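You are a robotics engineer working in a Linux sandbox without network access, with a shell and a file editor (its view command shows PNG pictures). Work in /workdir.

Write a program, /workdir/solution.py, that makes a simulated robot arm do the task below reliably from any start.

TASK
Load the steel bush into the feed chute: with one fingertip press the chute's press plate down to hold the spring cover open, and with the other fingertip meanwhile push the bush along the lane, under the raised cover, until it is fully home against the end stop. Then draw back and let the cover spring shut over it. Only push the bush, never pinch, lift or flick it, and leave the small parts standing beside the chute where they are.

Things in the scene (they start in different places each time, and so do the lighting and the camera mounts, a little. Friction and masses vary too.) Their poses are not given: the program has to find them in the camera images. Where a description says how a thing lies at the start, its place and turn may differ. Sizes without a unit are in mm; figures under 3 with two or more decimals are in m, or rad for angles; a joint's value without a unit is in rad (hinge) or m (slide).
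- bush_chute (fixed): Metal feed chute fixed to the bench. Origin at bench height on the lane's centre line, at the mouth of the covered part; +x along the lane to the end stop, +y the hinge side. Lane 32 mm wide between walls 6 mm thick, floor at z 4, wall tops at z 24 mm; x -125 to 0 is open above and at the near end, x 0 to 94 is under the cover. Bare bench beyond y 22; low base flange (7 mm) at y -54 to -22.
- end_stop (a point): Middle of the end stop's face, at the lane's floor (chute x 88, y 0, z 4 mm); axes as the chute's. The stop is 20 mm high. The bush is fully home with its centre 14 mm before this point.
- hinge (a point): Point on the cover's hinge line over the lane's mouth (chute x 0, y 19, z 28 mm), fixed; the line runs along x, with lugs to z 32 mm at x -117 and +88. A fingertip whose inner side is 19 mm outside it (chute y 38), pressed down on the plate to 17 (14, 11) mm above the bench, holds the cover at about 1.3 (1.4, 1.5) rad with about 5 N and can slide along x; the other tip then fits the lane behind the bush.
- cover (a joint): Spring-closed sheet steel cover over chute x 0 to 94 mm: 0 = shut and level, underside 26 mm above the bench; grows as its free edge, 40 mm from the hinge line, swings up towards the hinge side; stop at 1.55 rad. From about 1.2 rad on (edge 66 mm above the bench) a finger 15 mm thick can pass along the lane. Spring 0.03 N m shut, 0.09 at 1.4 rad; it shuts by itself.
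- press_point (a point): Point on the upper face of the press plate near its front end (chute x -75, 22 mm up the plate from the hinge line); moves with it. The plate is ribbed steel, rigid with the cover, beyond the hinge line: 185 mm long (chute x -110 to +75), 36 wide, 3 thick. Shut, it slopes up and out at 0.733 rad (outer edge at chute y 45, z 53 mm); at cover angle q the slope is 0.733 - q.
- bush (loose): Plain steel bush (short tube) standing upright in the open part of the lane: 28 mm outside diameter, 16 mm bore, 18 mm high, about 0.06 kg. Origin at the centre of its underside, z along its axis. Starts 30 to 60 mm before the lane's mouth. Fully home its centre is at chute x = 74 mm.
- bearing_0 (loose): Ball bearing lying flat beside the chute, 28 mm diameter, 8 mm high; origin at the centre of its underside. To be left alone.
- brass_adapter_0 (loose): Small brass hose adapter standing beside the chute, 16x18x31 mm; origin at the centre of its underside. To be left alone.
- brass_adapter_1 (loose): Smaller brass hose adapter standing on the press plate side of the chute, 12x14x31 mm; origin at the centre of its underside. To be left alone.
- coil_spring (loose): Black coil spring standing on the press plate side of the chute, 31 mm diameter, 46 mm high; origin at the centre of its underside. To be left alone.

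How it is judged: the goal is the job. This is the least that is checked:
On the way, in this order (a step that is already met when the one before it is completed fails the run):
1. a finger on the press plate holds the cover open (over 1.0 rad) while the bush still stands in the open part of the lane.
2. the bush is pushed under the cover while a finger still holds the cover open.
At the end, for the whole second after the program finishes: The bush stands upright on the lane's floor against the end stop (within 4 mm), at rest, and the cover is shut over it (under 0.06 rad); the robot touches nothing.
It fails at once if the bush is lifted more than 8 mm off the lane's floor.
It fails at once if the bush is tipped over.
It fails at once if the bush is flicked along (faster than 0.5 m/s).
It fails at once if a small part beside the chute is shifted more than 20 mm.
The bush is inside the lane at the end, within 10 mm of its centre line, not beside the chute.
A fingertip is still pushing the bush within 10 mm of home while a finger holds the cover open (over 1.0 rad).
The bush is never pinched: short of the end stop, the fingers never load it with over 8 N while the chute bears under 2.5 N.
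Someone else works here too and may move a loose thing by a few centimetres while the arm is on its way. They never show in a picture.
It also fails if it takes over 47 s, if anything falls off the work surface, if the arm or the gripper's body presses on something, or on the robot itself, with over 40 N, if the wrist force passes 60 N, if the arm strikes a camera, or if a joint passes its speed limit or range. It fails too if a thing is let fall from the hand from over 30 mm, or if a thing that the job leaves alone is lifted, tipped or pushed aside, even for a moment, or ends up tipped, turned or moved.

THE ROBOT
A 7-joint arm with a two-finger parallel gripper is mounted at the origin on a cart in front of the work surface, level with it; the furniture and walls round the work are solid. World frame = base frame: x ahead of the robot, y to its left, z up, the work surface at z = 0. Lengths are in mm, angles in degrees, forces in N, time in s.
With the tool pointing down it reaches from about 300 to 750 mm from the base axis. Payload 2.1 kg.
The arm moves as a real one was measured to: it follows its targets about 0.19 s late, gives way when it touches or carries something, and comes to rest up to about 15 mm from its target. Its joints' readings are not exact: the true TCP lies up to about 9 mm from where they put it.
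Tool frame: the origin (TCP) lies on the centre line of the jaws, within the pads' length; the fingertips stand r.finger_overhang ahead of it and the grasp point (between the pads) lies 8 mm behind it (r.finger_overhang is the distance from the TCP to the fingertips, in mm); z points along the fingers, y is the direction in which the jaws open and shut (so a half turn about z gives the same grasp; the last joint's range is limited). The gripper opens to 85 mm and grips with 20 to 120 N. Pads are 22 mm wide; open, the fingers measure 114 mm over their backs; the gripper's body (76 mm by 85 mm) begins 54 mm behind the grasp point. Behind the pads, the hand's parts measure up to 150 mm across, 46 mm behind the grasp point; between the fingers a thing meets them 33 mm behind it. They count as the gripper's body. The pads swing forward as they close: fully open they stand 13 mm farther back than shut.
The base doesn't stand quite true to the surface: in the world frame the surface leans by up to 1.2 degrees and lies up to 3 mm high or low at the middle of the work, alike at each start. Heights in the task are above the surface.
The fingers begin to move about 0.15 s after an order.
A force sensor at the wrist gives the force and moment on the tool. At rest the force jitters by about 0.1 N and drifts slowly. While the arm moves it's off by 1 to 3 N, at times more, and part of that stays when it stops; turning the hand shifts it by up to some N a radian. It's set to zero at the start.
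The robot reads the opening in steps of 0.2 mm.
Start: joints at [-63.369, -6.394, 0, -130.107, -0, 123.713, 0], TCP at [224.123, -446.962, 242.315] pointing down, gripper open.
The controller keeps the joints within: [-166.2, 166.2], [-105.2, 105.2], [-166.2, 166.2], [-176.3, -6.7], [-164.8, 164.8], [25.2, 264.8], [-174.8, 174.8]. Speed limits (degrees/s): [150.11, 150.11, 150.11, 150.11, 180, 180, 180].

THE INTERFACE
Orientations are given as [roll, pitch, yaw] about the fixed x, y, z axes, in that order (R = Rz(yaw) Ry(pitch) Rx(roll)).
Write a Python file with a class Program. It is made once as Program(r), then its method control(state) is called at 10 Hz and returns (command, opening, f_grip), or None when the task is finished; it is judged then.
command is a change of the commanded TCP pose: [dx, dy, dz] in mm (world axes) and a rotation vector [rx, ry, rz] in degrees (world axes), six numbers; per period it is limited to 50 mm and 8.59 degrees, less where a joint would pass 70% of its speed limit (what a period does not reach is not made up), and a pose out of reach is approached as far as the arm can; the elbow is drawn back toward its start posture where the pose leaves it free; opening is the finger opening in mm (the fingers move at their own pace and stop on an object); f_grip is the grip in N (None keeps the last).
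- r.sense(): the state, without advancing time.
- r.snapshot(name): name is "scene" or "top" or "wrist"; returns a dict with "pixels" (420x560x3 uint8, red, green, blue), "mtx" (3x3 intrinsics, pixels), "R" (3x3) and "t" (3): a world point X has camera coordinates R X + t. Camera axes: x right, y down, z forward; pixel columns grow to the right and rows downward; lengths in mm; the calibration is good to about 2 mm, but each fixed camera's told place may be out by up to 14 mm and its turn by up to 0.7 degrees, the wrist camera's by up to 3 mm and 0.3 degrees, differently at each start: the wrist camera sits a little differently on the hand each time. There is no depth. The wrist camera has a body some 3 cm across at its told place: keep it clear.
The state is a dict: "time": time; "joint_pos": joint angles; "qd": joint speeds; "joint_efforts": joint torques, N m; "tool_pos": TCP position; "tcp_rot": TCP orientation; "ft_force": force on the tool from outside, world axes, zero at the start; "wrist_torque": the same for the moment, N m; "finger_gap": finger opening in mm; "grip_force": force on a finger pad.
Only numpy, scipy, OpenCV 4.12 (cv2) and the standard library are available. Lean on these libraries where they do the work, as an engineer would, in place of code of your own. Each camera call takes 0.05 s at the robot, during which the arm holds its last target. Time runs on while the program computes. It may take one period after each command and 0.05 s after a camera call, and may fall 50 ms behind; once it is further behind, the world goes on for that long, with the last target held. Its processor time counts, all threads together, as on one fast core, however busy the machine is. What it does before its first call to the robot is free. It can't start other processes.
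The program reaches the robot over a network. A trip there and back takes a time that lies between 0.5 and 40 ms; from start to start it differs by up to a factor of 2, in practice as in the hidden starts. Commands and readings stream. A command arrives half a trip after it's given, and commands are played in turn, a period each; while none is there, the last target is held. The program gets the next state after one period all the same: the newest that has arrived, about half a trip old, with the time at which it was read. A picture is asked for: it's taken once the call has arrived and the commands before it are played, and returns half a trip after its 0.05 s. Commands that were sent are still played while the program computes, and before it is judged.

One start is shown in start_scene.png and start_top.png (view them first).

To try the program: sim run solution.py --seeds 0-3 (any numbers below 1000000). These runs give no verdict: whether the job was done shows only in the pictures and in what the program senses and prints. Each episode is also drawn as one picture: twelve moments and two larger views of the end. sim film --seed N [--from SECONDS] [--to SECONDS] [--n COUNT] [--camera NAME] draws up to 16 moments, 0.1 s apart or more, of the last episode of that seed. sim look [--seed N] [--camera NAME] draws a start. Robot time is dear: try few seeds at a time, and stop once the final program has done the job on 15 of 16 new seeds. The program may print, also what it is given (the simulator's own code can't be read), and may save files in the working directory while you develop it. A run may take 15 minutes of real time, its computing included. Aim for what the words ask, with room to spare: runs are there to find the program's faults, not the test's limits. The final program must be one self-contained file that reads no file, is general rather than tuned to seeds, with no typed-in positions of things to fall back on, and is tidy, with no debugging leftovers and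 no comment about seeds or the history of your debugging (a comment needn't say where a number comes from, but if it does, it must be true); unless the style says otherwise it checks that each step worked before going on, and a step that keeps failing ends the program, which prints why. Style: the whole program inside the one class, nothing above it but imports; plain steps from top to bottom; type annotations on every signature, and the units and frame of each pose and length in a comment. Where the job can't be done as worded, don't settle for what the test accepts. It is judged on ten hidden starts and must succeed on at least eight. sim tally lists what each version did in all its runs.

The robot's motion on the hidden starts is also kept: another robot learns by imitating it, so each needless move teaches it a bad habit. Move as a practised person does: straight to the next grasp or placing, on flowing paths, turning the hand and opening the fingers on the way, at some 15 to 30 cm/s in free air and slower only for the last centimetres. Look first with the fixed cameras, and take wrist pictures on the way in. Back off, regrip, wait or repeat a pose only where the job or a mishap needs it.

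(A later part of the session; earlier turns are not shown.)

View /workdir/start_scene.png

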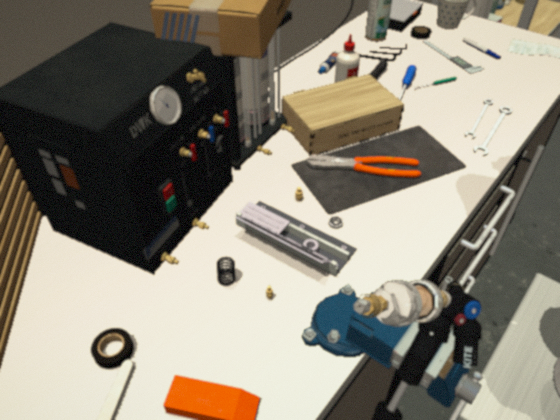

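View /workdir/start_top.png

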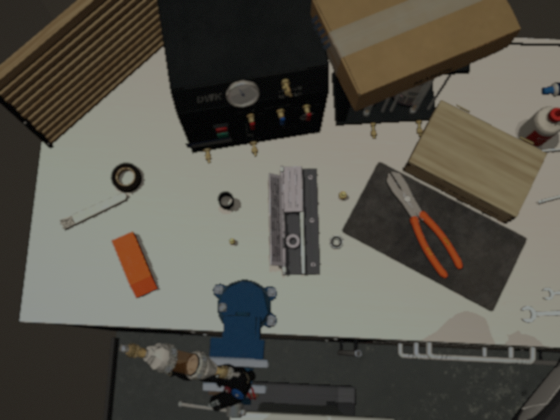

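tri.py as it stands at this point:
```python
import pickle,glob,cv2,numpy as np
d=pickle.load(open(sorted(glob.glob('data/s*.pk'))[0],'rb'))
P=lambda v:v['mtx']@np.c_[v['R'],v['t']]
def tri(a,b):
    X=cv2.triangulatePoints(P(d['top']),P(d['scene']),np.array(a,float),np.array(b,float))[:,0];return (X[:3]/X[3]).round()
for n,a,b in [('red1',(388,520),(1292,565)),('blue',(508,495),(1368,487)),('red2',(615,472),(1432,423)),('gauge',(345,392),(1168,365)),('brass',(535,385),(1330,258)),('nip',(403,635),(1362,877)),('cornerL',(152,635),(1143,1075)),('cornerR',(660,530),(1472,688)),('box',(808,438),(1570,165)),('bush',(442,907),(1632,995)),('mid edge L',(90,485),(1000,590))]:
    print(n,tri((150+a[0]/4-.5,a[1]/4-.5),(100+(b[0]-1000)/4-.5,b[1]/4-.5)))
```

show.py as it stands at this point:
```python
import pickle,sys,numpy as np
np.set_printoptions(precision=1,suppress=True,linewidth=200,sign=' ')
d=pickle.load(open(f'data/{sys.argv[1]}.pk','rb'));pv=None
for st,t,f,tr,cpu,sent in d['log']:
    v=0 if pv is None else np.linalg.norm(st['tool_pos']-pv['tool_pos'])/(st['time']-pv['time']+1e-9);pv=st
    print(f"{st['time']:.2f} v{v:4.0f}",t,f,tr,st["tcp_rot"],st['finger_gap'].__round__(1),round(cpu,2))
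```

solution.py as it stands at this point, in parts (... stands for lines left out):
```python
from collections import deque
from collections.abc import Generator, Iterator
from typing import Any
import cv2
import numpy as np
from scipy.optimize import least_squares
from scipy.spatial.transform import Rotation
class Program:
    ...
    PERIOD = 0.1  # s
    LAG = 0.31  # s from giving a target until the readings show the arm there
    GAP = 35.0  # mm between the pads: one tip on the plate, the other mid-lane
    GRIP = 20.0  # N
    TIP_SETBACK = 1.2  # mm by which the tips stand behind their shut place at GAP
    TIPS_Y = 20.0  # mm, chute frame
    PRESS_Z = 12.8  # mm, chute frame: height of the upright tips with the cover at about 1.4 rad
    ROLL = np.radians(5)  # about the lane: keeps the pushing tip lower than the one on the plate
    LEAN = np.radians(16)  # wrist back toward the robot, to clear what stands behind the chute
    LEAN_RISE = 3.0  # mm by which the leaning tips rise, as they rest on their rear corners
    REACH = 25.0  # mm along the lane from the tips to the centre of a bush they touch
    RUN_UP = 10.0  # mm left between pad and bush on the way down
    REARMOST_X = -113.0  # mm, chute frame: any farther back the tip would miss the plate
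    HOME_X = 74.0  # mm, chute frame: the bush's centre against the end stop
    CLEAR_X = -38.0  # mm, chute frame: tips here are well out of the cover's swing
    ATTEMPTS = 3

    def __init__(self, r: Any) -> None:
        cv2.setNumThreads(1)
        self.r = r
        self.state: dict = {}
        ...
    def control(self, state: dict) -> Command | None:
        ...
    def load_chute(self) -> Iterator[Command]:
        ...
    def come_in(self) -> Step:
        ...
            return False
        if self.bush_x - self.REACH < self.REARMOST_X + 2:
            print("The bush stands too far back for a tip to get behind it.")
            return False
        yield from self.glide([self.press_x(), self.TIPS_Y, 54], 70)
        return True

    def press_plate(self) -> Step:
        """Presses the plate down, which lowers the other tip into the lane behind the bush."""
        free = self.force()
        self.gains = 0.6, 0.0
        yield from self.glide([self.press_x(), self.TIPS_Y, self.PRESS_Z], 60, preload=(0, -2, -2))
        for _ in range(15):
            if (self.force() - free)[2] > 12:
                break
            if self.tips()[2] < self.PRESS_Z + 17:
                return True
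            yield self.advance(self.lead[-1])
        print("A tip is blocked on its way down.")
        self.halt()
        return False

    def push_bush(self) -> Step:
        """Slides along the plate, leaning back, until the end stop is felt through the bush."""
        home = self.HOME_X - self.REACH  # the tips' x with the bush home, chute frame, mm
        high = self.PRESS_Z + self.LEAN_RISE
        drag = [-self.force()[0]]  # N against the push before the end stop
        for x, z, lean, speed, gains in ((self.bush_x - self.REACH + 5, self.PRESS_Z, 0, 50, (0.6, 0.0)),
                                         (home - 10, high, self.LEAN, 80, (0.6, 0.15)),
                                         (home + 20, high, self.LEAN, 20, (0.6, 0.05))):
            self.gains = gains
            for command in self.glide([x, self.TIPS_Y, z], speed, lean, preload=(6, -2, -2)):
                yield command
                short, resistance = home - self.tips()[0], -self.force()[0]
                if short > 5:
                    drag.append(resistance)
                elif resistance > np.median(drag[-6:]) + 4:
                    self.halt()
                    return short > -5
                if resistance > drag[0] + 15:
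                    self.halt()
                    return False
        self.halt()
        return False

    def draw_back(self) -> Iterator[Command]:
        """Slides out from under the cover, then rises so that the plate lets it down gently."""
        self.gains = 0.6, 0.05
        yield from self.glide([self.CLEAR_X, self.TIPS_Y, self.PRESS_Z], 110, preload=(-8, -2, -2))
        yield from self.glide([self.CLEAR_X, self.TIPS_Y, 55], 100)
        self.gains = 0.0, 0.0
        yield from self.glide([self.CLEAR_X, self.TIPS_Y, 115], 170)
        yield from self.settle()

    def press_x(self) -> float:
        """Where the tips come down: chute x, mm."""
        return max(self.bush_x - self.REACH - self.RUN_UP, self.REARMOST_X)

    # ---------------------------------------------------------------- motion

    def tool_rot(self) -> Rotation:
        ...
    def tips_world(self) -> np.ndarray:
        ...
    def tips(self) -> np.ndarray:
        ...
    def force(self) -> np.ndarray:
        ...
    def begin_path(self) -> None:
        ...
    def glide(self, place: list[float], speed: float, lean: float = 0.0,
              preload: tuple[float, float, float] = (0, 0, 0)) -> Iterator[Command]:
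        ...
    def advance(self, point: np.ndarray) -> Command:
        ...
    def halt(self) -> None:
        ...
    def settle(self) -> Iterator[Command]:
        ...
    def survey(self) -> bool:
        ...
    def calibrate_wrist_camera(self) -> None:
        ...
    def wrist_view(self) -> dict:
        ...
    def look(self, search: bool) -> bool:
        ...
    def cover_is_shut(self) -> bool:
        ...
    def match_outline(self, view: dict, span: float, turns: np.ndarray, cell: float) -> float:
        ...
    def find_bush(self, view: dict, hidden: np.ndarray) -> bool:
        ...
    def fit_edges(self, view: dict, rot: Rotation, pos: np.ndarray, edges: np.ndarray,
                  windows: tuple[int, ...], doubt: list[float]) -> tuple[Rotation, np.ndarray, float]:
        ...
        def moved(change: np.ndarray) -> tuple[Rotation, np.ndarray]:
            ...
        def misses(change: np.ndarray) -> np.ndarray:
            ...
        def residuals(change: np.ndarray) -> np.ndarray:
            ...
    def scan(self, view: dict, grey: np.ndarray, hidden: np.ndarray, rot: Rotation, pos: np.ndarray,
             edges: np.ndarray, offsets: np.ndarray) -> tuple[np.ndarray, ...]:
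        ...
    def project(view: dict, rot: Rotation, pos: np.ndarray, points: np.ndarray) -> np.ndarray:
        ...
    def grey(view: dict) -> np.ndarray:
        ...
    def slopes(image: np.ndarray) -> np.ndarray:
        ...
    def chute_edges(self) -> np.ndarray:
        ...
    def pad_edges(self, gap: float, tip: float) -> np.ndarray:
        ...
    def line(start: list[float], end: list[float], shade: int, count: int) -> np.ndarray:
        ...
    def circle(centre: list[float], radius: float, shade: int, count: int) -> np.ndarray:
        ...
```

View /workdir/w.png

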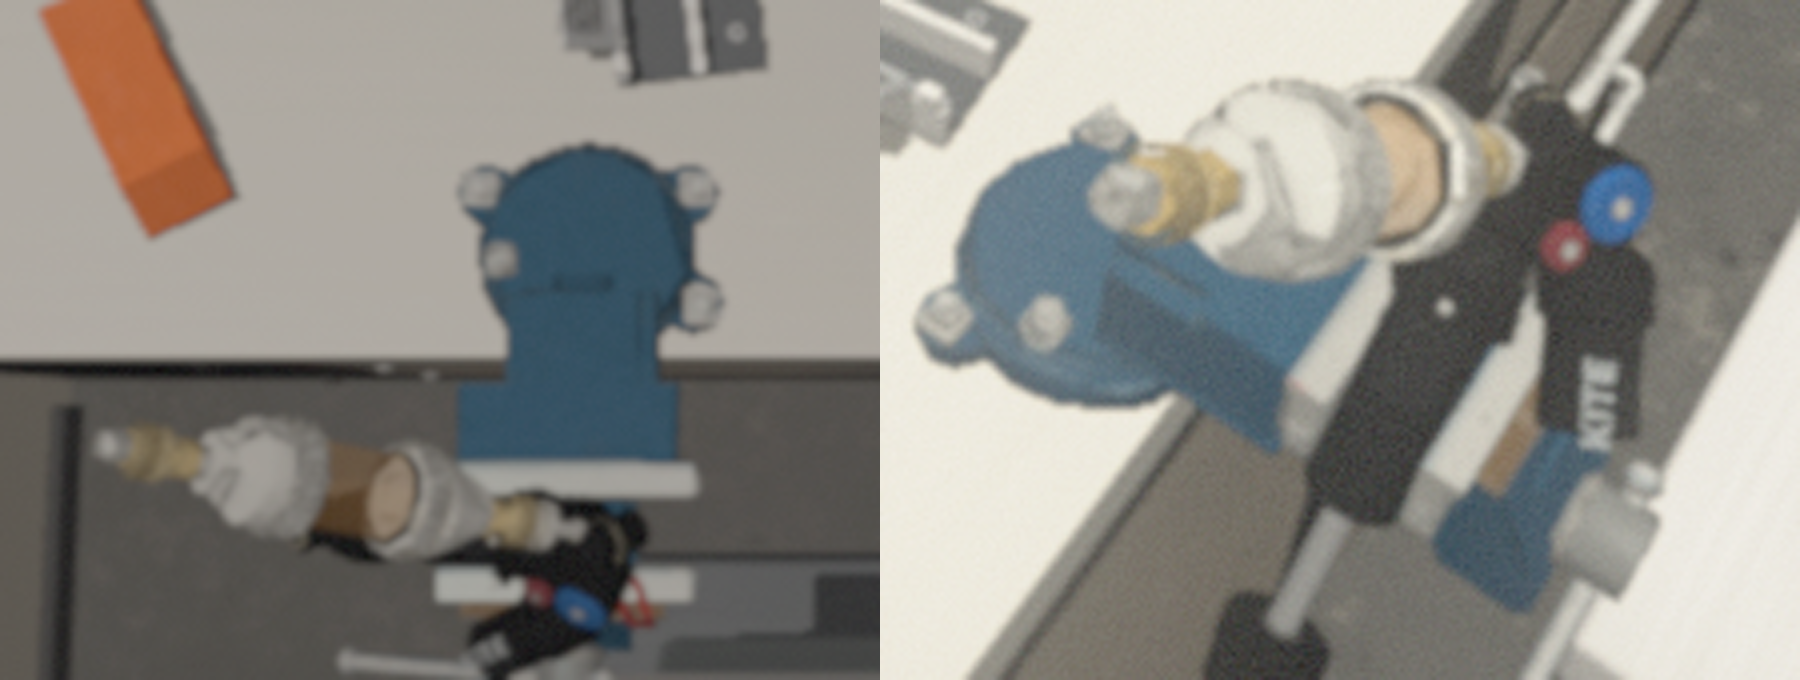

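```bash
cd /workdir; cat >> tri.py <<'E'
for n,a,b in [('tip',(112,445),(1122,200)),('blue',(580,607),(1618,205)),('brass',(515,520),(1490,158)),('jaw',(462,470),(1292,385)),('bolt',(500,260),(1045,320))]:
    print(n,tri((100+a[0]/4-.5,250+a[1]/4-.5),(280+(b[0]-880)/4-.5,250+b[1]/4-.5)))
E
python3 tri.py | tail -5; cat solution.py wrap.txt > dev.py; sim run dev.py --seeds 0-1; for f in $(ls -t data/r* | head -2); do python3 show.py $(basename $f .pk) | tail -n +22; done
```

```text
tip [262. 304. 327.]
blue [195. 139. 193.]
brass [229. 164. 215.]
jaw [251. 195. 108.]
bolt [348. 183.  31.]
seed 0: ran (10.63 s, 0.12 s of it while the program computed)
  peaks (forces smoothed over 0.04 s; joint_speed as a share of its limit): {'wrist_N': 10.78, 'joint_speed': 0.17}
  printed:
      bush True -41.0
    t0.0 fit [ 226.5 -447.7  242.7] [-1.80e+02  1.00e-01 -6.32e+01] 1.0 tips [-409. -523.  231.]
    t2.5 fit [560.9 112.9  -1. ] [-0.  -0.1  7.1] 0.97 tips [-89. -62. 190.]
      bush True -40.0
    t3.1 fit [562.3 115.2  -2.2] [-0.  -0.2  7.3] 1.0 tips [-67.  13. 148.]
      bush True -39.0
    t3.4 fit [561.8 116.5  -2.3] [-0.  -0.2  7.3] 0.99 tips [-75.  18. 110.]
      bush True -39.0
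    t7.2 halt [51.1 20.9 14.9] [-9.4  1.9  6.1]
    t9.3 fit [562.4 115.4  -3.1] [-0.1 -0.3  7.4] 0.99 tips [-29.  14. 110.]
    Done: the bush is home and the cover is shut.
    shift [ 1.8  2.4 -1. ]
    r562_116
seed 1: ran (10.67 s, 0.07 s of it while the program computed)
  peaks (forces smoothed over 0.04 s; joint_speed as a share of its limit): {'wrist_N': 11.14, 'joint_speed': 0.18}
  printed:
      bush True -52.0
    t0.0 fit [ 223.6 -448.7  242.3] [-1.80e+02  1.00e-01 -6.32e+01] 1.0 tips [-513. -421.  231.]
    t2.5 fit [555.1 109.1  -1.1] [ 0.  -0.1 20.8] 1.0 tips [-116.  -33.  190.]
      bush True -51.0
    t2.9 fit [556.2 110.7  -2. ] [ 0.  -0.1 20.9] 0.97 tips [-82.  19. 156.]
      bush True -51.0
    t3.3 fit [555.3 111.8  -1.8] [ 0.  -0.1 20.9] 0.94 tips [-86.  19. 108.]
      bush True -51.0
    t7.2 halt [51.9 19.8 14.5] [-8.9  2.5  6.3]
    t9.3 fit [556.4 110.8  -2.9] [-0.  -0.2 21. ] 0.96 tips [-28.  17. 111.]
    Done: the bush is home and the cover is shut.
    shift [-1.2  1.8 -0.8]
    r555_112
seed 0 drawn, picture: /workdir/pics/film_12_0.png
seed 1 drawn, picture: /workdir/pics/film_12_1.png
2 run
2.27 v 274 [-152.1  -99.1  194.2] [ 1.8  0.1  1. ] [ 0.  0.  0.] [-176.6    0.9    7.5] 35.0 0.0
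2.37 v 281 [-131.2  -80.4  192.3] [ 1.7  0.9  1. ] [ 0.  0.  0.] [-176.1    0.7   11.4] 35.0 0.0
2.47 v 274 [-113.3  -33.8  190.9] [ 1.1  0.   0.3] [ 0.  0.  0.] [-175.5    0.4   14.9] 35.0 0.08
2.62 v 224 [-92.5  -6.2 182.7] [ 1.8  2.   1.2] [ 0.  0.  0.] [-174.7    0.3   18.8] 35.0 0.0
2.73 v 139 [-86.6   4.7 176.1] [ 0.7 -0.2  1. ] [ 1.   0.2 -0.3] [-174.4    0.3   20.3] 35.0 0.0
2.83 v 122 [-83.2  12.9 167.7] [ 0.6  0.7  1.1] [ 1.9  0.3 -0.9] [-174.2    0.2   21.2] 35.0 0.0
2.92 v 133 [-83.1  17.9 156.8] [ 0.1  1.   1. ] [ 2.3  0.1 -0.9] [-174.2    0.1   21.5] 35.0 0.06
3.08 v 154 [-84.   21.7 134.1] [ 0.2  0.7 -1. ] [ 2.3 -0.3 -0.9] [-174.2    0.2   21.4] 35.0 0.0
3.17 v 136 [-85.2  21.1 120.6] [ 0.6  0.3 -0.3] [ 2.4 -0.6 -1.3] [-174.1    0.3   21.3] 35.0 0.0
3.27 v 127 [-85.9  18.1 108. ] [ 1.1  0.7 -0.6] [ 2.4 -0.7 -1.8] [-174.1    0.3   21.2] 35.0 0.05
3.42 v 120 [-87.3  16.7  90.2] [ 1.5  0.4 -0.1] [ 2.5 -0.3 -1.5] [-174.1    0.4   21.1] 35.0 0.0
3.52 v  94 [-87.3  17.   80.8] [-0.8  1.3 -0.5] [ 2.5 -0.3 -1.5] [-174.     0.4   21.1] 35.0 0.0
3.62 v  82 [-86.7  17.9  72.7] [ 0.7  0.4 -0.9] [ 2.5 -0.3 -1.5] [-174.     0.4   21.1] 35.0 0.0
3.73 v  78 [-86.  19.  65.] [ 1.3  0.9 -0.6] [ 2.5 -0.3 -1.5] [-174.1    0.3   21.1] 35.0 0.0
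3.83 v  77 [-85.7  19.7  57.4] [ 0.7  0.7 -0.3] [ 2.5 -0.3 -1.5] [-174.1    0.3   21.1] 35.0 0.0
3.92 v  72 [-85.9  19.6  50.2] [-0.3  1.1 -1.1] [ 2.5 -0.3 -1.5] [-174.1    0.4   21.1] 35.0 0.0
4.03 v  62 [-86.   18.7  44.1] [-0.1  1.3  1.5] [ 2.5 -0.3 -1.5] [-174.1    0.3   21. ] 35.0 0.0
4.12 v  48 [-85.9  18.1  39.3] [ 0.3  0.9  2.6] [ 2.5 -0.3 -1.5] [-174.1    0.3   20.9] 35.0 0.0
4.22 v  43 [-85.7  18.7  35.1] [ 0.2  1.3  2.7] [ 2.5 -0.3 -1.5] [-174.1    0.2   21. ] 35.0 0.0
4.33 v  49 [-85.6  20.2  30.4] [ 0.2  1.3  3.1] [ 2.5 -0.3 -1.5] [-174.1    0.2   21.1] 35.0 0.0
4.42 v  51 [-85.5  20.8  25.3] [-0.1  0.9  4.8] [ 2.5 -0.3 -1.5] [-174.2    0.1   21.1] 35.0 0.0
4.53 v  45 [-85.6  20.2  20.8] [ 1.2  1.1  4.8] [ 2.5 -0.3 -1.5] [-174.2    0.1   21. ] 35.0 0.0
4.62 v  34 [-85.6  19.   17.6] [ 0.2  0.5  5.3] [ 2.5 -0.3 -1.5] [-174.3    0.    20.9] 35.0 0.0
4.72 v  19 [-85.4  18.1  16. ] [-2.5  0.7  5.7] [ 2.4 -0.  -2. ] [-174.3    0.1   20.8] 35.0 0.0
4.83 v  14 [-84.4  18.2  15. ] [-3.2  1.5  4.6] [ 2.6  0.3 -2.3] [-174.4    0.1   20.9] 35.0 0.0
4.92 v  38 [-80.9  19.7  14.3] [-3.5  1.9  3.4] [ 2.9  0.5 -2.5] [-174.4    0.    21.1] 35.0 0.0
5.03 v  60 [-75.2  21.6  13.7] [-3.8  1.5  4. ] [ 3.2  0.3 -2.7] [-174.4   -0.2   21.3] 35.0 0.0
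5.12 v  64 [-68.8  22.7  13.2] [-3.   2.   3.3] [ 3.6  0.  -2.7] [-174.4   -0.5   21.5] 35.0 0.0
5.22 v  67 [-62.   22.8  12.9] [-2.8  3.6  3. ] [ 4.  -0.2 -2.7] [-174.4   -1.    21.5] 35.0 0.0
5.33 v  72 [-54.7  21.9  12.7] [-4.2  3.3  3.2] [ 4.5 -0.4 -2.6] [-174.5   -1.8   21.5] 35.0 0.0
5.42 v  72 [-47.5  20.9  12.5] [-3.8  3.2  1.9] [ 5.  -0.3 -2.4] [-174.6   -2.7   21.4] 35.0 0.0
5.53 v  74 [-39.9  20.2  12.4] [-3.3  3.1  3.2] [ 5.5 -0.2 -2.2] [-174.8   -3.6   21.3] 35.0 0.0
5.62 v  80 [-31.8  19.9  12.6] [-3.9  3.9  2.5] [ 5.9  0.  -2. ] [-174.9   -4.7   21.1] 35.0 0.0
5.72 v  84 [-23.2  19.8  13.1] [-3.6  3.6  2. ] [ 6.3  0.2 -1.9] [-174.9   -5.8   20.9] 35.0 0.0
5.83 v  84 [-14.6  19.7  13.6] [-3.8  3.6  2.4] [ 6.5  0.3 -1.8] [-175.    -6.9   20.9] 35.0 0.0
5.92 v  81 [-6.4 19.8 14. ] [-3.9  3.8  1.9] [ 6.7  0.4 -1.7] [-175.    -8.1   20.8] 35.0 0.0
6.03 v  78 [  1.6  19.8  14.3] [-3.5  2.9  2.9] [ 6.8  0.5 -1.6] [-175.    -9.2   20.9] 35.0 0.0
6.12 v  77 [  9.6  20.   14.5] [-3.2  3.3  2.6] [ 6.9  0.5 -1.6] [-175.1  -10.4   20.9] 35.0 0.0
6.22 v  78 [ 17.6  20.3  14.6] [-3.3  3.7  3.2] [ 6.9  0.5 -1.5] [-175.1  -11.5   20.9] 35.0 0.0
6.33 v  74 [ 25.1  20.7  14.7] [-3.9  2.8  2.2] [ 7.   0.5 -1.5] [-175.1  -12.5   21. ] 35.0 0.0
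6.42 v  62 [ 31.4  20.9  14.6] [-2.6  3.1  3.3] [ 7.1  0.5 -1.4] [-175.1  -13.3   21. ] 35.0 0.0
6.53 v  48 [ 36.3  20.9  14.5] [-3.3  2.7  3. ] [ 7.2  0.5 -1.4] [-175.1  -13.8   21.1] 35.0 0.0
6.62 v  35 [ 39.9  20.7  14.4] [-3.2  3.2  2.6] [ 7.3  0.5 -1.3] [-175.1  -14.    21.1] 35.0 0.0
6.72 v  28 [ 42.7  20.4  14.5] [-3.9  2.9  3. ] [ 7.3  0.5 -1.2] [-175.1  -14.2   21. ] 35.0 0.0
6.83 v  24 [ 45.1  20.1  14.5] [-3.6  3.5  2.2] [ 7.4  0.5 -1.2] [-175.   -14.3   21. ] 35.0 0.0
6.92 v  21 [ 47.2  19.9  14.5] [-4.   3.8  2.6] [ 7.4  0.5 -1.1] [-175.   -14.5   21. ] 35.0 0.0
7.03 v  20 [ 49.2  19.7  14.5] [-3.8  3.3  2.7] [ 7.4  0.5 -1. ] [-175.   -14.6   20.9] 35.0 0.0
7.12 v  21 [ 51.3  19.7  14.6] [-3.6  3.7  3. ] [ 7.4  0.6 -1. ] [-175.   -14.7   20.9] 35.0 0.0
7.22 v   6 [ 51.9  19.8  14.5] [-8.9  2.5  6.3] [ 7.3  0.5 -1. ] [-175.   -14.7   20.9] 35.0 0.0
7.33 v   0 [ 51.9  19.8  14.5] [-9.   2.7  6.3] [ 7.2  0.5 -1. ] [-175.   -14.8   20.9] 35.0 0.0
7.42 v   4 [ 51.6  19.9  14.3] [-5.2  2.3  7.1] [ 7.1  0.4 -1. ] [-174.9  -14.7   20.9] 35.0 0.0
7.53 v   4 [ 51.3  19.8  14. ] [-1.5  1.9  5.4] [ 7.   0.4 -1. ] [-174.9  -14.7   20.8] 35.0 0.0
7.62 v   8 [ 50.7  19.4  13.7] [ 3.7  2.8  3.3] [ 6.7  0.3 -0.9] [-174.9  -14.6   20.8] 35.0 0.0
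7.72 v  29 [ 47.9  19.3  12.7] [ 4.7  2.6  3.8] [ 6.5  0.1 -0.9] [-174.9  -14.2   20.8] 35.0 0.0
7.83 v  84 [ 39.4  19.5  11. ] [ 5.7  5.4  5.1] [ 6.2 -0.2 -0.7] [-174.7  -12.9   20.9] 35.0 0.0
7.92 v 108 [ 28.3  20.   10.2] [ 4.5  3.4  3.8] [ 6.  -0.4 -0.5] [-174.6  -11.1   21. ] 35.0 0.0
8.03 v 123 [ 15.7  19.9  10. ] [ 4.2  5.   2.9] [ 5.7 -0.6 -0.3] [-174.4   -9.    21. ] 35.0 0.0
8.12 v 125 [  2.8  19.5  10.2] [ 4.4  3.   2.1] [ 5.5 -0.8 -0.2] [-174.2   -6.9   20.9] 35.0 0.0
8.22 v 105 [-7.9 19.5 11.5] [ 3.5  3.7  1.5] [ 5.2 -1.  -0.1] [-174.1   -5.1   20.9] 35.0 0.0
8.32 v  78 [-15.2  20.1  14.6] [ 2.9  3.8  1.6] [ 5.  -1.3 -0.1] [-174.    -3.6   20.9] 35.0 0.0
8.43 v  67 [-19.5  20.9  19.8] [ 3.   2.8  1.8] [ 5.  -1.3 -0.1] [-174.    -2.6   21. ] 35.0 0.0
8.53 v  76 [-21.8  20.6  27.1] [ 1.5  1.8  0.9] [ 5.  -1.3 -0.1] [-174.   -2.   21.] 35.0 0.0
8.62 v  93 [-23.2  18.6  36.1] [ 1.6  0.7  0.1] [ 5.  -1.3 -0.1] [-174.2   -1.7   21. ] 35.0 0.0
8.72 v 103 [-24.8  16.4  46. ] [ 0.6 -0.1 -0.5] [ 5.  -1.3 -0.1] [-174.2   -1.3   21. ] 35.0 0.0
8.82 v 114 [-26.   15.7  57.4] [ 0.6 -0.5 -0.5] [ 5.  -1.3 -0.1] [-174.2   -1.1   21.1] 35.0 0.0
8.93 v 132 [-26.7  16.   70.5] [-0.3  1.3 -0.9] [ 5.  -1.3 -0.1] [-174.3   -0.9   21.1] 35.0 0.0
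9.03 v 141 [-27.1  16.5  84.6] [ 0.1  0.2 -0.3] [ 5.  -1.3 -0.1] [-174.4   -0.9   21.2] 35.0 0.0
9.12 v 126 [-27.6  16.7  97.1] [ 0.4  1.1  1. ] [ 5.  -1.3 -0.1] [-174.4   -1.    21.2] 35.0 0.0
9.22 v  91 [-28.   16.7 106.2] [ 1.2  0.5  0.9] [ 5.  -1.3 -0.1] [-174.5   -1.1   21.2] 35.0 0.0
9.32 v  46 [-28.2  16.6 110.8] [ 0.3  0.8  0.6] [ 5.  -1.3 -0.1] [-174.6   -1.1   21.2] 35.0 0.06
2.33 v 285 [-126.7 -117.2  194.4] [-0.5  1.3  0.9] [ 0.  0.  0.] [-176.5    0.6   -5. ] 35.0 0.0
2.42 v 291 [-110.3  -93.2  192.5] [-0.6  0.2 -1. ] [ 0.  0.  0.] [-175.9    0.4   -1.9] 35.0 0.0
2.52 v 275 [-88.4 -61.7 191.1] [-2.  -0.2  0.2] [ 0.  0.  0.] [-175.4    0.3    1.2] 35.0 0.07
2.67 v 230 [-72.7 -31.8 183.5] [ 0.1  0.9 -0.3] [ 0.  0.  0.] [-174.8    0.3    5. ] 35.0 0.0
2.77 v 157 [-67.7 -18.3 177. ] [ 0.5  0.4 -1. ] [ 0.  0.  0.] [-174.5    0.4    6.3] 35.0 0.0
2.88 v 143 [-65.9  -6.8 168.8] [-0.6 -0.8  0.2] [ 1.   0.5 -0.2] [-174.4    0.4    6.9] 35.0 0.0
2.98 v 144 [-65.7   4.2 159.4] [-0.3 -0.3  0.5] [ 1.9  0.2 -0. ] [-174.2    0.5    7.2] 35.0 0.0
3.08 v 144 [-68.6  11.3 149.5] [-0.6  1.2  1. ] [ 2.4 -0.2  0.2] [-174.2    0.5    7.4] 35.0 0.06
3.23 v 133 [-72.2  18.4 131.2] [-1.3 -0.6 -0.1] [ 2.5 -0.9  0.2] [-174.2    0.6    7.5] 35.0 0.0
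3.33 v 105 [-73.8  18.9 120.8] [-0.3 -1.  -0.1] [ 2.5 -1.2 -0.4] [-174.2    0.7    7.5] 35.0 0.0
3.42 v 108 [-74.4  16.5 110.3] [-1.5 -0.2  0.9] [ 2.4 -1.1 -1.2] [-174.3    0.6    7.5] 35.0 0.05
3.58 v 118 [-75.8  15.3  91.7] [-1.2 -0.5 -0.4] [ 2.5 -0.6 -1.4] [-174.3    0.6    7.4] 35.0 0.0
3.68 v  97 [-75.9  15.8  82. ] [-1.  -0.5  0.2] [ 2.5 -0.6 -1.4] [-174.3    0.7    7.5] 35.0 0.0
3.78 v  89 [-75.5  16.9  73.1] [-0.9 -0.6  0.7] [ 2.5 -0.6 -1.4] [-174.3    0.6    7.5] 35.0 0.0
3.88 v  86 [-75.2  18.3  64.6] [-0.4 -0.3 -0.1] [ 2.5 -0.6 -1.4] [-174.3    0.6    7.5] 35.0 0.0
3.98 v  83 [-75.3  19.2  56.4] [-1.5  0.2  0.4] [ 2.5 -0.6 -1.4] [-174.3    0.6    7.5] 35.0 0.0
4.08 v  71 [-75.6  19.1  49.3] [-0.8 -0.8  0. ] [ 2.5 -0.6 -1.4] [-174.3    0.7    7.5] 35.0 0.0
4.18 v  55 [-75.4  18.2  43.9] [-1.  -0.9  1.8] [ 2.5 -0.6 -1.4] [-174.3    0.6    7.4] 35.0 0.0
4.28 v  41 [-75.   17.6  39.8] [-1.2  0.   2.4] [ 2.5 -0.6 -1.4] [-174.3    0.5    7.3] 35.0 0.0
4.38 v  40 [-74.7  18.   35.8] [-2.   1.1  3. ] [ 2.5 -0.6 -1.4] [-174.4    0.4    7.3] 35.0 0.0
4.48 v  49 [-74.6  19.5  31.1] [-1.   0.7  2.8] [ 2.5 -0.6 -1.4] [-174.4    0.3    7.4] 35.0 0.0
4.58 v  53 [-74.6  20.2  25.9] [-1.  -0.   4.2] [ 2.5 -0.6 -1.4] [-174.4    0.2    7.4] 35.0 0.0
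4.68 v  47 [-74.7  19.5  21.2] [-1.8 -0.9  5.4] [ 2.5 -0.6 -1.4] [-174.4    0.1    7.3] 35.0 0.0
4.78 v  34 [-74.6  18.1  18.1] [-2.8 -0.6  5.6] [ 2.5 -0.6 -1.4] [-174.5    0.2    7.1] 35.0 0.0
4.88 v  19 [-74.1  17.5  16.4] [-4.4  0.4  6.4] [ 2.7 -0.2 -1.9] [-174.5    0.3    7.1] 35.0 0.0
4.98 v  25 [-72.   18.7  15.6] [-3.9  0.7  4.6] [ 2.9 -0.  -2.3] [-174.5    0.3    7.2] 35.0 0.0
5.08 v  46 [-67.7  20.5  14.9] [-4.3  1.   3. ] [ 3.  -0.1 -2.6] [-174.5    0.1    7.4] 35.0 0.0
5.18 v  58 [-62.1  21.9  14. ] [-4.5  0.4  3.3] [ 3.2 -0.3 -2.8] [-174.5   -0.2    7.4] 35.0 0.0
5.28 v  58 [-56.4  22.3  13.2] [-4.1  1.4  2.7] [ 3.5 -0.6 -2.8] [-174.5   -0.4    7.4] 35.0 0.0
5.38 v  70 [-49.2  22.1  13. ] [-4.5  2.4  2.6] [ 3.8 -0.9 -2.8] [-174.4   -1.2    7.3] 35.0 0.0
5.48 v  78 [-41.2  21.6  13. ] [-4.9  1.5  2.7] [ 4.1 -1.1 -2.7] [-174.4   -2.3    7.1] 35.0 0.0
5.58 v  80 [-33.   21.4  13.1] [-4.9  2.2  3.1] [ 4.3 -1.3 -2.7] [-174.4   -3.5    6.9] 35.0 0.0
5.68 v  82 [-24.6  21.3  13.5] [-3.7  2.6  3.4] [ 4.6 -1.5 -2.6] [-174.4   -4.8    6.8] 35.0 0.0
5.78 v  83 [-16.1  21.4  13.9] [-4.1  0.9  3.1] [ 4.8 -1.6 -2.6] [-174.3   -6.1    6.6] 35.0 0.0
5.88 v  82 [-7.6 21.4 14.4] [-4.3  1.2  3.4] [ 5.  -1.8 -2.6] [-174.3   -7.5    6.5] 35.0 0.0
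5.98 v  80 [  0.6  21.4  14.6] [-3.7  2.2  3.2] [ 5.1 -2.  -2.5] [-174.3   -8.8    6.5] 35.0 0.0
6.08 v  78 [  8.6  21.3  14.8] [-4.3  2.7  2.4] [ 5.2 -2.1 -2.5] [-174.2  -10.1    6.5] 35.0 0.0
6.18 v  78 [ 16.7  21.2  14.9] [-4.7  2.   3.4] [ 5.2 -2.1 -2.5] [-174.2  -11.4    6.5] 35.0 0.0
6.28 v  72 [ 24.1  21.1  14.9] [-5.4  2.   2.8] [ 5.3 -2.2 -2.5] [-174.2  -12.6    6.5] 35.0 0.0
6.38 v  62 [ 30.4  21.1  14.7] [-4.5  1.8  2.7] [ 5.4 -2.2 -2.5] [-174.1  -13.4    6.5] 35.0 0.0
6.48 v  50 [ 35.6  21.1  14.6] [-5.   1.9  2.7] [ 5.6 -2.3 -2.4] [-174.1  -14.     6.5] 35.0 0.0
6.58 v  38 [ 39.4  21.1  14.7] [-4.7  1.8  2.3] [ 5.7 -2.3 -2.4] [-174.1  -14.3    6.5] 35.0 0.0
6.68 v  32 [ 42.7  21.1  14.9] [-3.5  1.9  2.6] [ 5.7 -2.3 -2.3] [-174.1  -14.5    6.5] 35.0 0.0
6.78 v  27 [ 45.4  21.1  15. ] [-4.5  2.   2.2] [ 5.8 -2.4 -2.3] [-174.1  -14.7    6.5] 35.0 0.0
6.88 v  23 [ 47.7  21.1  15.1] [-4.1  2.1  2.9] [ 5.8 -2.5 -2.2] [-174.1  -14.8    6.5] 35.0 0.0
6.98 v  19 [ 49.6  21.   15.1] [-4.3  2.1  2.7] [ 5.8 -2.5 -2.2] [-174.1  -14.9    6.5] 35.0 0.0
7.08 v  15 [ 51.1  21.   14.9] [-8.1  1.7  5.4] [ 5.8 -2.5 -2.1] [-174.1  -15.     6.5] 35.0 0.0
7.18 v   1 [ 51.1  20.9  14.9] [-9.4  1.9  6.1] [ 5.7 -2.6 -2.1] [-174.1  -15.     6.5] 35.0 0.0
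7.28 v   1 [ 51.2  21.   14.9] [-9.6  1.7  5.9] [ 5.6 -2.6 -2.2] [-174.2  -15.     6.5] 35.0 0.0
7.38 v   5 [ 50.8  21.   14.6] [-5.3  1.   6.4] [ 5.4 -2.6 -2.1] [-174.2  -15.     6.6] 35.0 0.0
7.48 v   4 [ 50.5  20.9  14.4] [-1.   1.2  4.3] [ 5.3 -2.6 -2.1] [-174.2  -14.9    6.6] 35.0 0.0
7.58 v   6 [ 50.   20.7  14. ] [ 2.8  1.4  3. ] [ 5.1 -2.7 -2.1] [-174.2  -14.9    6.6] 35.0 0.0
7.68 v  41 [ 46.   20.7  12.5] [ 1.9  1.9  3.2] [ 4.8 -2.7 -2. ] [-174.2  -14.3    6.6] 35.0 0.0
7.78 v  84 [ 37.6  20.8  10.7] [ 4.3  3.6  3.4] [ 4.6 -2.8 -1.8] [-174.3  -13.     6.8] 35.0 0.0
7.88 v 105 [ 26.8  21.2  10.2] [ 3.5  3.8  3.7] [ 4.3 -2.9 -1.6] [-174.5  -11.2    7.2] 35.0 0.0
7.98 v 119 [ 14.6  20.9  10.2] [ 1.3  2.2  2.3] [ 4.1 -3.  -1.5] [-174.6   -9.1    7.3] 35.0 0.0
8.08 v 127 [  1.5  20.7  10.2] [ 2.2  2.9  2.5] [ 3.8 -3.1 -1.3] [-174.7   -6.9    7.5] 35.0 0.0
8.18 v 107 [-9.5 20.5 11.1] [ 1.7  3.2  1.9] [ 3.6 -3.2 -1.2] [-174.7   -5.     7.5] 35.0 0.0
8.28 v  77 [-16.9  20.4  13.8] [ 2.2  2.7  1.1] [ 3.3 -3.3 -1.1] [-174.7   -3.6    7.6] 35.0 0.0
8.38 v  64 [-21.3  20.4  18.6] [ 0.7  2.3  2. ] [ 3.3 -3.3 -1.1] [-174.7   -2.5    7.6] 35.0 0.0
8.48 v  76 [-23.6  20.2  25.9] [-0.1  1.   1.9] [ 3.3 -3.3 -1.1] [-174.8   -1.9    7.7] 35.0 0.0
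8.58 v  94 [-24.7  18.5  35.1] [-0.3 -0.5 -0.2] [ 3.3 -3.3 -1.1] [-174.9   -1.5    7.7] 35.0 0.0
8.68 v 104 [-25.9  15.5  45. ] [-0.8 -1.4 -0.8] [ 3.3 -3.3 -1.1] [-175.1   -1.1    7.6] 35.0 0.0
8.78 v 114 [-26.8  14.   56.3] [ 0.6 -0.4 -0.4] [ 3.3 -3.3 -1.1] [-175.2   -0.8    7.6] 35.0 0.0
8.88 v 131 [-27.4  13.8  69.3] [-1.2 -0.2 -0.7] [ 3.3 -3.3 -1.1] [-175.2   -0.7    7.7] 35.0 0.0
8.98 v 140 [-27.9  13.9  83.3] [-1.2 -0.6  1. ] [ 3.3 -3.3 -1.1] [-175.3   -0.8    7.7] 35.0 0.0
9.08 v 126 [-28.3  13.9  95.9] [-1.9 -0.8  1.2] [ 3.3 -3.3 -1.1] [-175.3   -0.8    7.8] 35.0 0.0
9.18 v  91 [-28.6  13.9 105. ] [-0.9 -0.5  0.8] [ 3.3 -3.3 -1.1] [-175.4   -0.9    7.8] 35.0 0.0
9.28 v  46 [-28.8  13.9 109.6] [-0.9 -0.3  0.7] [ 3.3 -3.3 -1.1] [-175.4   -1.     7.8] 35.0 0.05
```

```bash
cd /workdir; python3 - <<'E'
s=open('solution.py').read()
def rep(a,b):
    global s
    assert a in s,a
    s=s.replace(a,b)
rep("CLEAR_X = -38.0","CLEAR_X = -42.0")
a=s.index("    def press_plate");b=s.index("    def press_x")
s=s[:a]+'''    def press_plate(self) -> Step:
        """Presses the plate down, which lowers the other tip into the lane, and closes on the bush."""
        free = self.force()
        self.gains = 0.6, 0.0
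        for x, speed, preload in ((self.press_x(), 60, (0, -1, -2)),
                                  (self.bush_x - self.REACH + 10, 45, (6, -2, -2))):
            for command in self.glide([x, self.TIPS_Y, self.PRESS_Z], speed, preload=preload):
                yield command
                if (self.force() - free)[2] > 12:
                    print("A tip is blocked on its way down.")
                    self.halt()
                    return False
        if self.tips()[2] > self.PRESS_Z + 9:
            print("The plate has not gone down far enough.")
            self.halt()
            return False
        return True

    def push_bush(self) -> Step:
        """Slides along the plate, leaning back, until the end stop is felt through the bush."""
        home = self.HOME_X - self.REACH  # the tips' x with the bush home, chute frame, mm
        drag = [-self.force()[0]]  # N against the push, before the end stop
        for x, speed, gains in ((home - 10, 80, (0.6, 0.15)), (home + 20, 20, (0.6, 0.05))):
            self.gains = gains
            for command in self.glide([x, self.TIPS_Y, self.PRESS_Z + self.LEAN_RISE], speed,
                                      self.LEAN, preload=(6, -2, -2)):
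                yield command
                short, resistance = home - self.tips()[0], -self.force()[0]
                if short > 5:
                    drag.append(resistance)
                at_stop = abs(short) <= 5 and resistance > np.median(drag[-6:]) + 4
                if at_stop or resistance > drag[0] + 15:
                    self.halt()
                    return at_stop
        self.halt()
        return False

    def draw_back(self) -> Iterator[Command]:
        """Slides out from under the cover, then rises so that the plate lets it down gently."""
        self.gains = 0.6, 0.05
        yield from self.glide([self.CLEAR_X, self.TIPS_Y, self.PRESS_Z + 1], 110, preload=(-11, -2, 2))
        yield from self.glide([self.CLEAR_X, self.TIPS_Y, 55], 100, preload=(-6, 0, 2))
        self.gains = 0.3, 0.0
        yield from self.glide([self.CLEAR_X, self.TIPS_Y, 115], 170, preload=(-6, 0, 0))
        yield from self.settle()

'''+s[b:]
open('solution.py','w').write(s)
E
sed -i "s/; super().halt()/; super().halt()\n        if DEV: s.r.snapshot('wrist')/; s/^Base=Program/Base=Program;DEV=True/" wrap.txt
cat solution.py wrap.txt > dev.py; sim run dev.py --seeds 2-7 | grep -v "t0.0"
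```

```text
seed 2: ran (10.56 s, 0.09 s of it while the program computed)
  peaks (forces smoothed over 0.04 s; joint_speed as a share of its limit): {'wrist_N': 11.27, 'joint_speed': 0.18}
  printed:
      bush True -54.0
    t2.4 fit [ 5.479e+02  6.100e+01 -3.000e-01] [  0.   -0.1 -18.1] 0.91 tips [-83. -70. 190.]
      bush True -54.0
    t2.9 fit [548.9  62.1  -2.6] [  0.1  -0.1 -18. ] 0.98 tips [-81.   5. 155.]
      bush True -54.0
    t3.2 fit [548.5  62.8  -3.6] [  0.1  -0.2 -18. ] 0.94 tips [-88.  21. 110.]
      bush True -53.0
    t7.1 halt [50.2 21.5 15.2] [-8.7  0.6  5.3]
    t9.2 fit [548.9  61.7  -3.5] [  0.1  -0.3 -17.9] 0.98 tips [-38.  20. 111.]
    Done: the bush is home and the cover is shut.
    shift [1.3 2.6 0.3]
    r549_63
seed 3: ran (10.57 s, 0.1 s of it while the program computed)
  peaks (forces smoothed over 0.04 s; joint_speed as a share of its limit): {'wrist_N': 11.94, 'joint_speed': 0.17}
  printed:
      bush True -50.0
    t2.4 fit [568.   83.9  -1.1] [-0.  -0.1  9.7] 0.93 tips [-108.  -69.  190.]
      bush True -49.0
    t3.0 fit [569.3  86.3  -2.2] [-0.  -0.1  9.8] 1.0 tips [-79.   7. 149.]
      bush True -49.0
    t3.3 fit [568.9  87.4  -2.1] [ 0.  -0.2  9.8] 0.99 tips [-85.  19. 110.]
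      bush True -49.0
    t7.1 halt [51.3 20.6 14.9] [-8.8  2.4  6.4]
    t9.2 fit [569.6  86.6  -3.3] [-0.  -0.2  9.9] 0.98 tips [-38.  15. 111.]
    Done: the bush is home and the cover is shut.
    shift [ 0.9  0.8 -2. ]
    r569_87
seed 4: ran (10.47 s, 0.11 s of it while the program computed)
  peaks (forces smoothed over 0.04 s; joint_speed as a share of its limit): {'wrist_N': 12.27, 'joint_speed': 0.17}
  printed:
      bush True -44.0
    t2.3 fit [ 5.543e+02  2.380e+01 -3.000e-01] [ -0.   -0.1 -18.8] 1.0 tips [-94. -78. 189.]
      bush True -41.0
    t2.9 fit [556.2  25.5  -1.5] [  0.1  -0.2 -18.8] 0.97 tips [-85.   7. 148.]
      bush True -42.0
    t3.2 fit [556.   26.4  -1.8] [  0.2  -0.3 -18.9] 0.96 tips [-80.  17. 108.]
      bush True -42.0
    t7.0 halt [50.3 22.  15.5] [-9.1  1.3  5.8]
    t9.1 fit [556.6  25.1  -3.3] [  0.2  -0.4 -18.7] 0.95 tips [-37.  20. 111.]
    Done: the bush is home and the cover is shut.
    shift [ 0.9 -0.6  1.3]
    r556_26
seed 5: ran (10.45 s, 0.09 s of it while the program computed)
  peaks (forces smoothed over 0.04 s; joint_speed as a share of its limit): {'wrist_N': 10.84, 'joint_speed': 0.18}
  printed:
      bush True -60.0
    t2.3 fit [ 5.499e+02  5.160e+01 -4.000e-01] [-0.  -0.1 -9.7] 0.98 tips [-104.  -76.  189.]
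      bush True -59.0
    t2.8 fit [551.5  53.2  -1.5] [ 0.1 -0.2 -9.8] 1.0 tips [-93.   2. 156.]
      bush True -59.0
    t3.1 fit [551.3  54.4  -2.3] [ 0.1 -0.3 -9.8] 0.93 tips [-94.  21. 109.]
      bush True -58.0
    t7.0 halt [50.7 21.2 15. ] [-8.6  1.   5.8]
    t9.1 fit [551.9  53.4  -3.2] [ 0.2 -0.3 -9.6] 0.98 tips [-37.  18. 111.]
    Done: the bush is home and the cover is shut.
    shift [ 1.6 -1.9 -0. ]
    r551_54
seed 6: ran (10.47 s, 0.1 s of it while the program computed)
  peaks (forces smoothed over 0.04 s; joint_speed as a share of its limit): {'wrist_N': 10.6, 'joint_speed': 0.17}
  printed:
      bush True -44.0
    t2.4 fit [544.1  76.8  -0.8] [-0.  -0.1 -2.4] 1.0 tips [-93. -74. 189.]
      bush True -43.0
    t3.0 fit [545.6  78.9  -2. ] [ 0.  -0.2 -2.4] 1.0 tips [-75.   9. 149.]
      bush True -42.0
    t3.3 fit [545.5  80.   -2.2] [ 0.1 -0.3 -2.5] 0.98 tips [-78.  19. 110.]
      bush True -43.0
    t7.0 halt [50.3 21.  15.1] [-8.8  1.7  5.9]
    t9.1 fit [545.9  79.1  -2.9] [ 0.1 -0.4 -2.3] 1.0 tips [-38.  18. 111.]
    Done: the bush is home and the cover is shut.
    shift [ 1.8  1.2 -2.7]
    r546_80
seed 7: ran (10.51 s, 0.05 s of it while the program computed)
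  peaks (forces smoothed over 0.04 s; joint_speed as a share of its limit): {'wrist_N': 10.45, 'joint_speed': 0.18}
  printed:
      bush True -52.0
    t2.4 fit [ 5.458e+02  7.010e+01 -5.000e-01] [ -0.   -0.1 -12.2] 0.98 tips [-91. -74. 189.]
      bush True -52.0
    t2.9 fit [547.6  71.9  -2. ] [  0.1  -0.2 -12.2] 0.98 tips [-84.   9. 149.]
      bush True -51.0
    t3.3 fit [547.3  72.8  -2.3] [  0.2  -0.3 -12.3] 0.96 tips [-86.  19. 110.]
      bush True -51.0
    t7.0 halt [49.8 21.4 15.2] [-8.1  1.1  5.5]
    t9.2 fit [547.8  71.6  -3.6] [  0.1  -0.4 -12.1] 0.98 tips [-38.  19. 111.]
    Done: the bush is home and the cover is shut.
    shift [-0.   0.8 -1.5]
    r547_73
seed 2 drawn, picture: /workdir/pics/film_18_2.png
seed 3 drawn, picture: /workdir/pics/film_18_3.png
seed 4 drawn, picture: /workdir/pics/film_18_4.png
seed 5 drawn, picture: /workdir/pics/film_18_5.png
seed 6 drawn, picture: /workdir/pics/film_18_6.png
seed 7 drawn, picture: /workdir/pics/film_18_7.png
6 run
```

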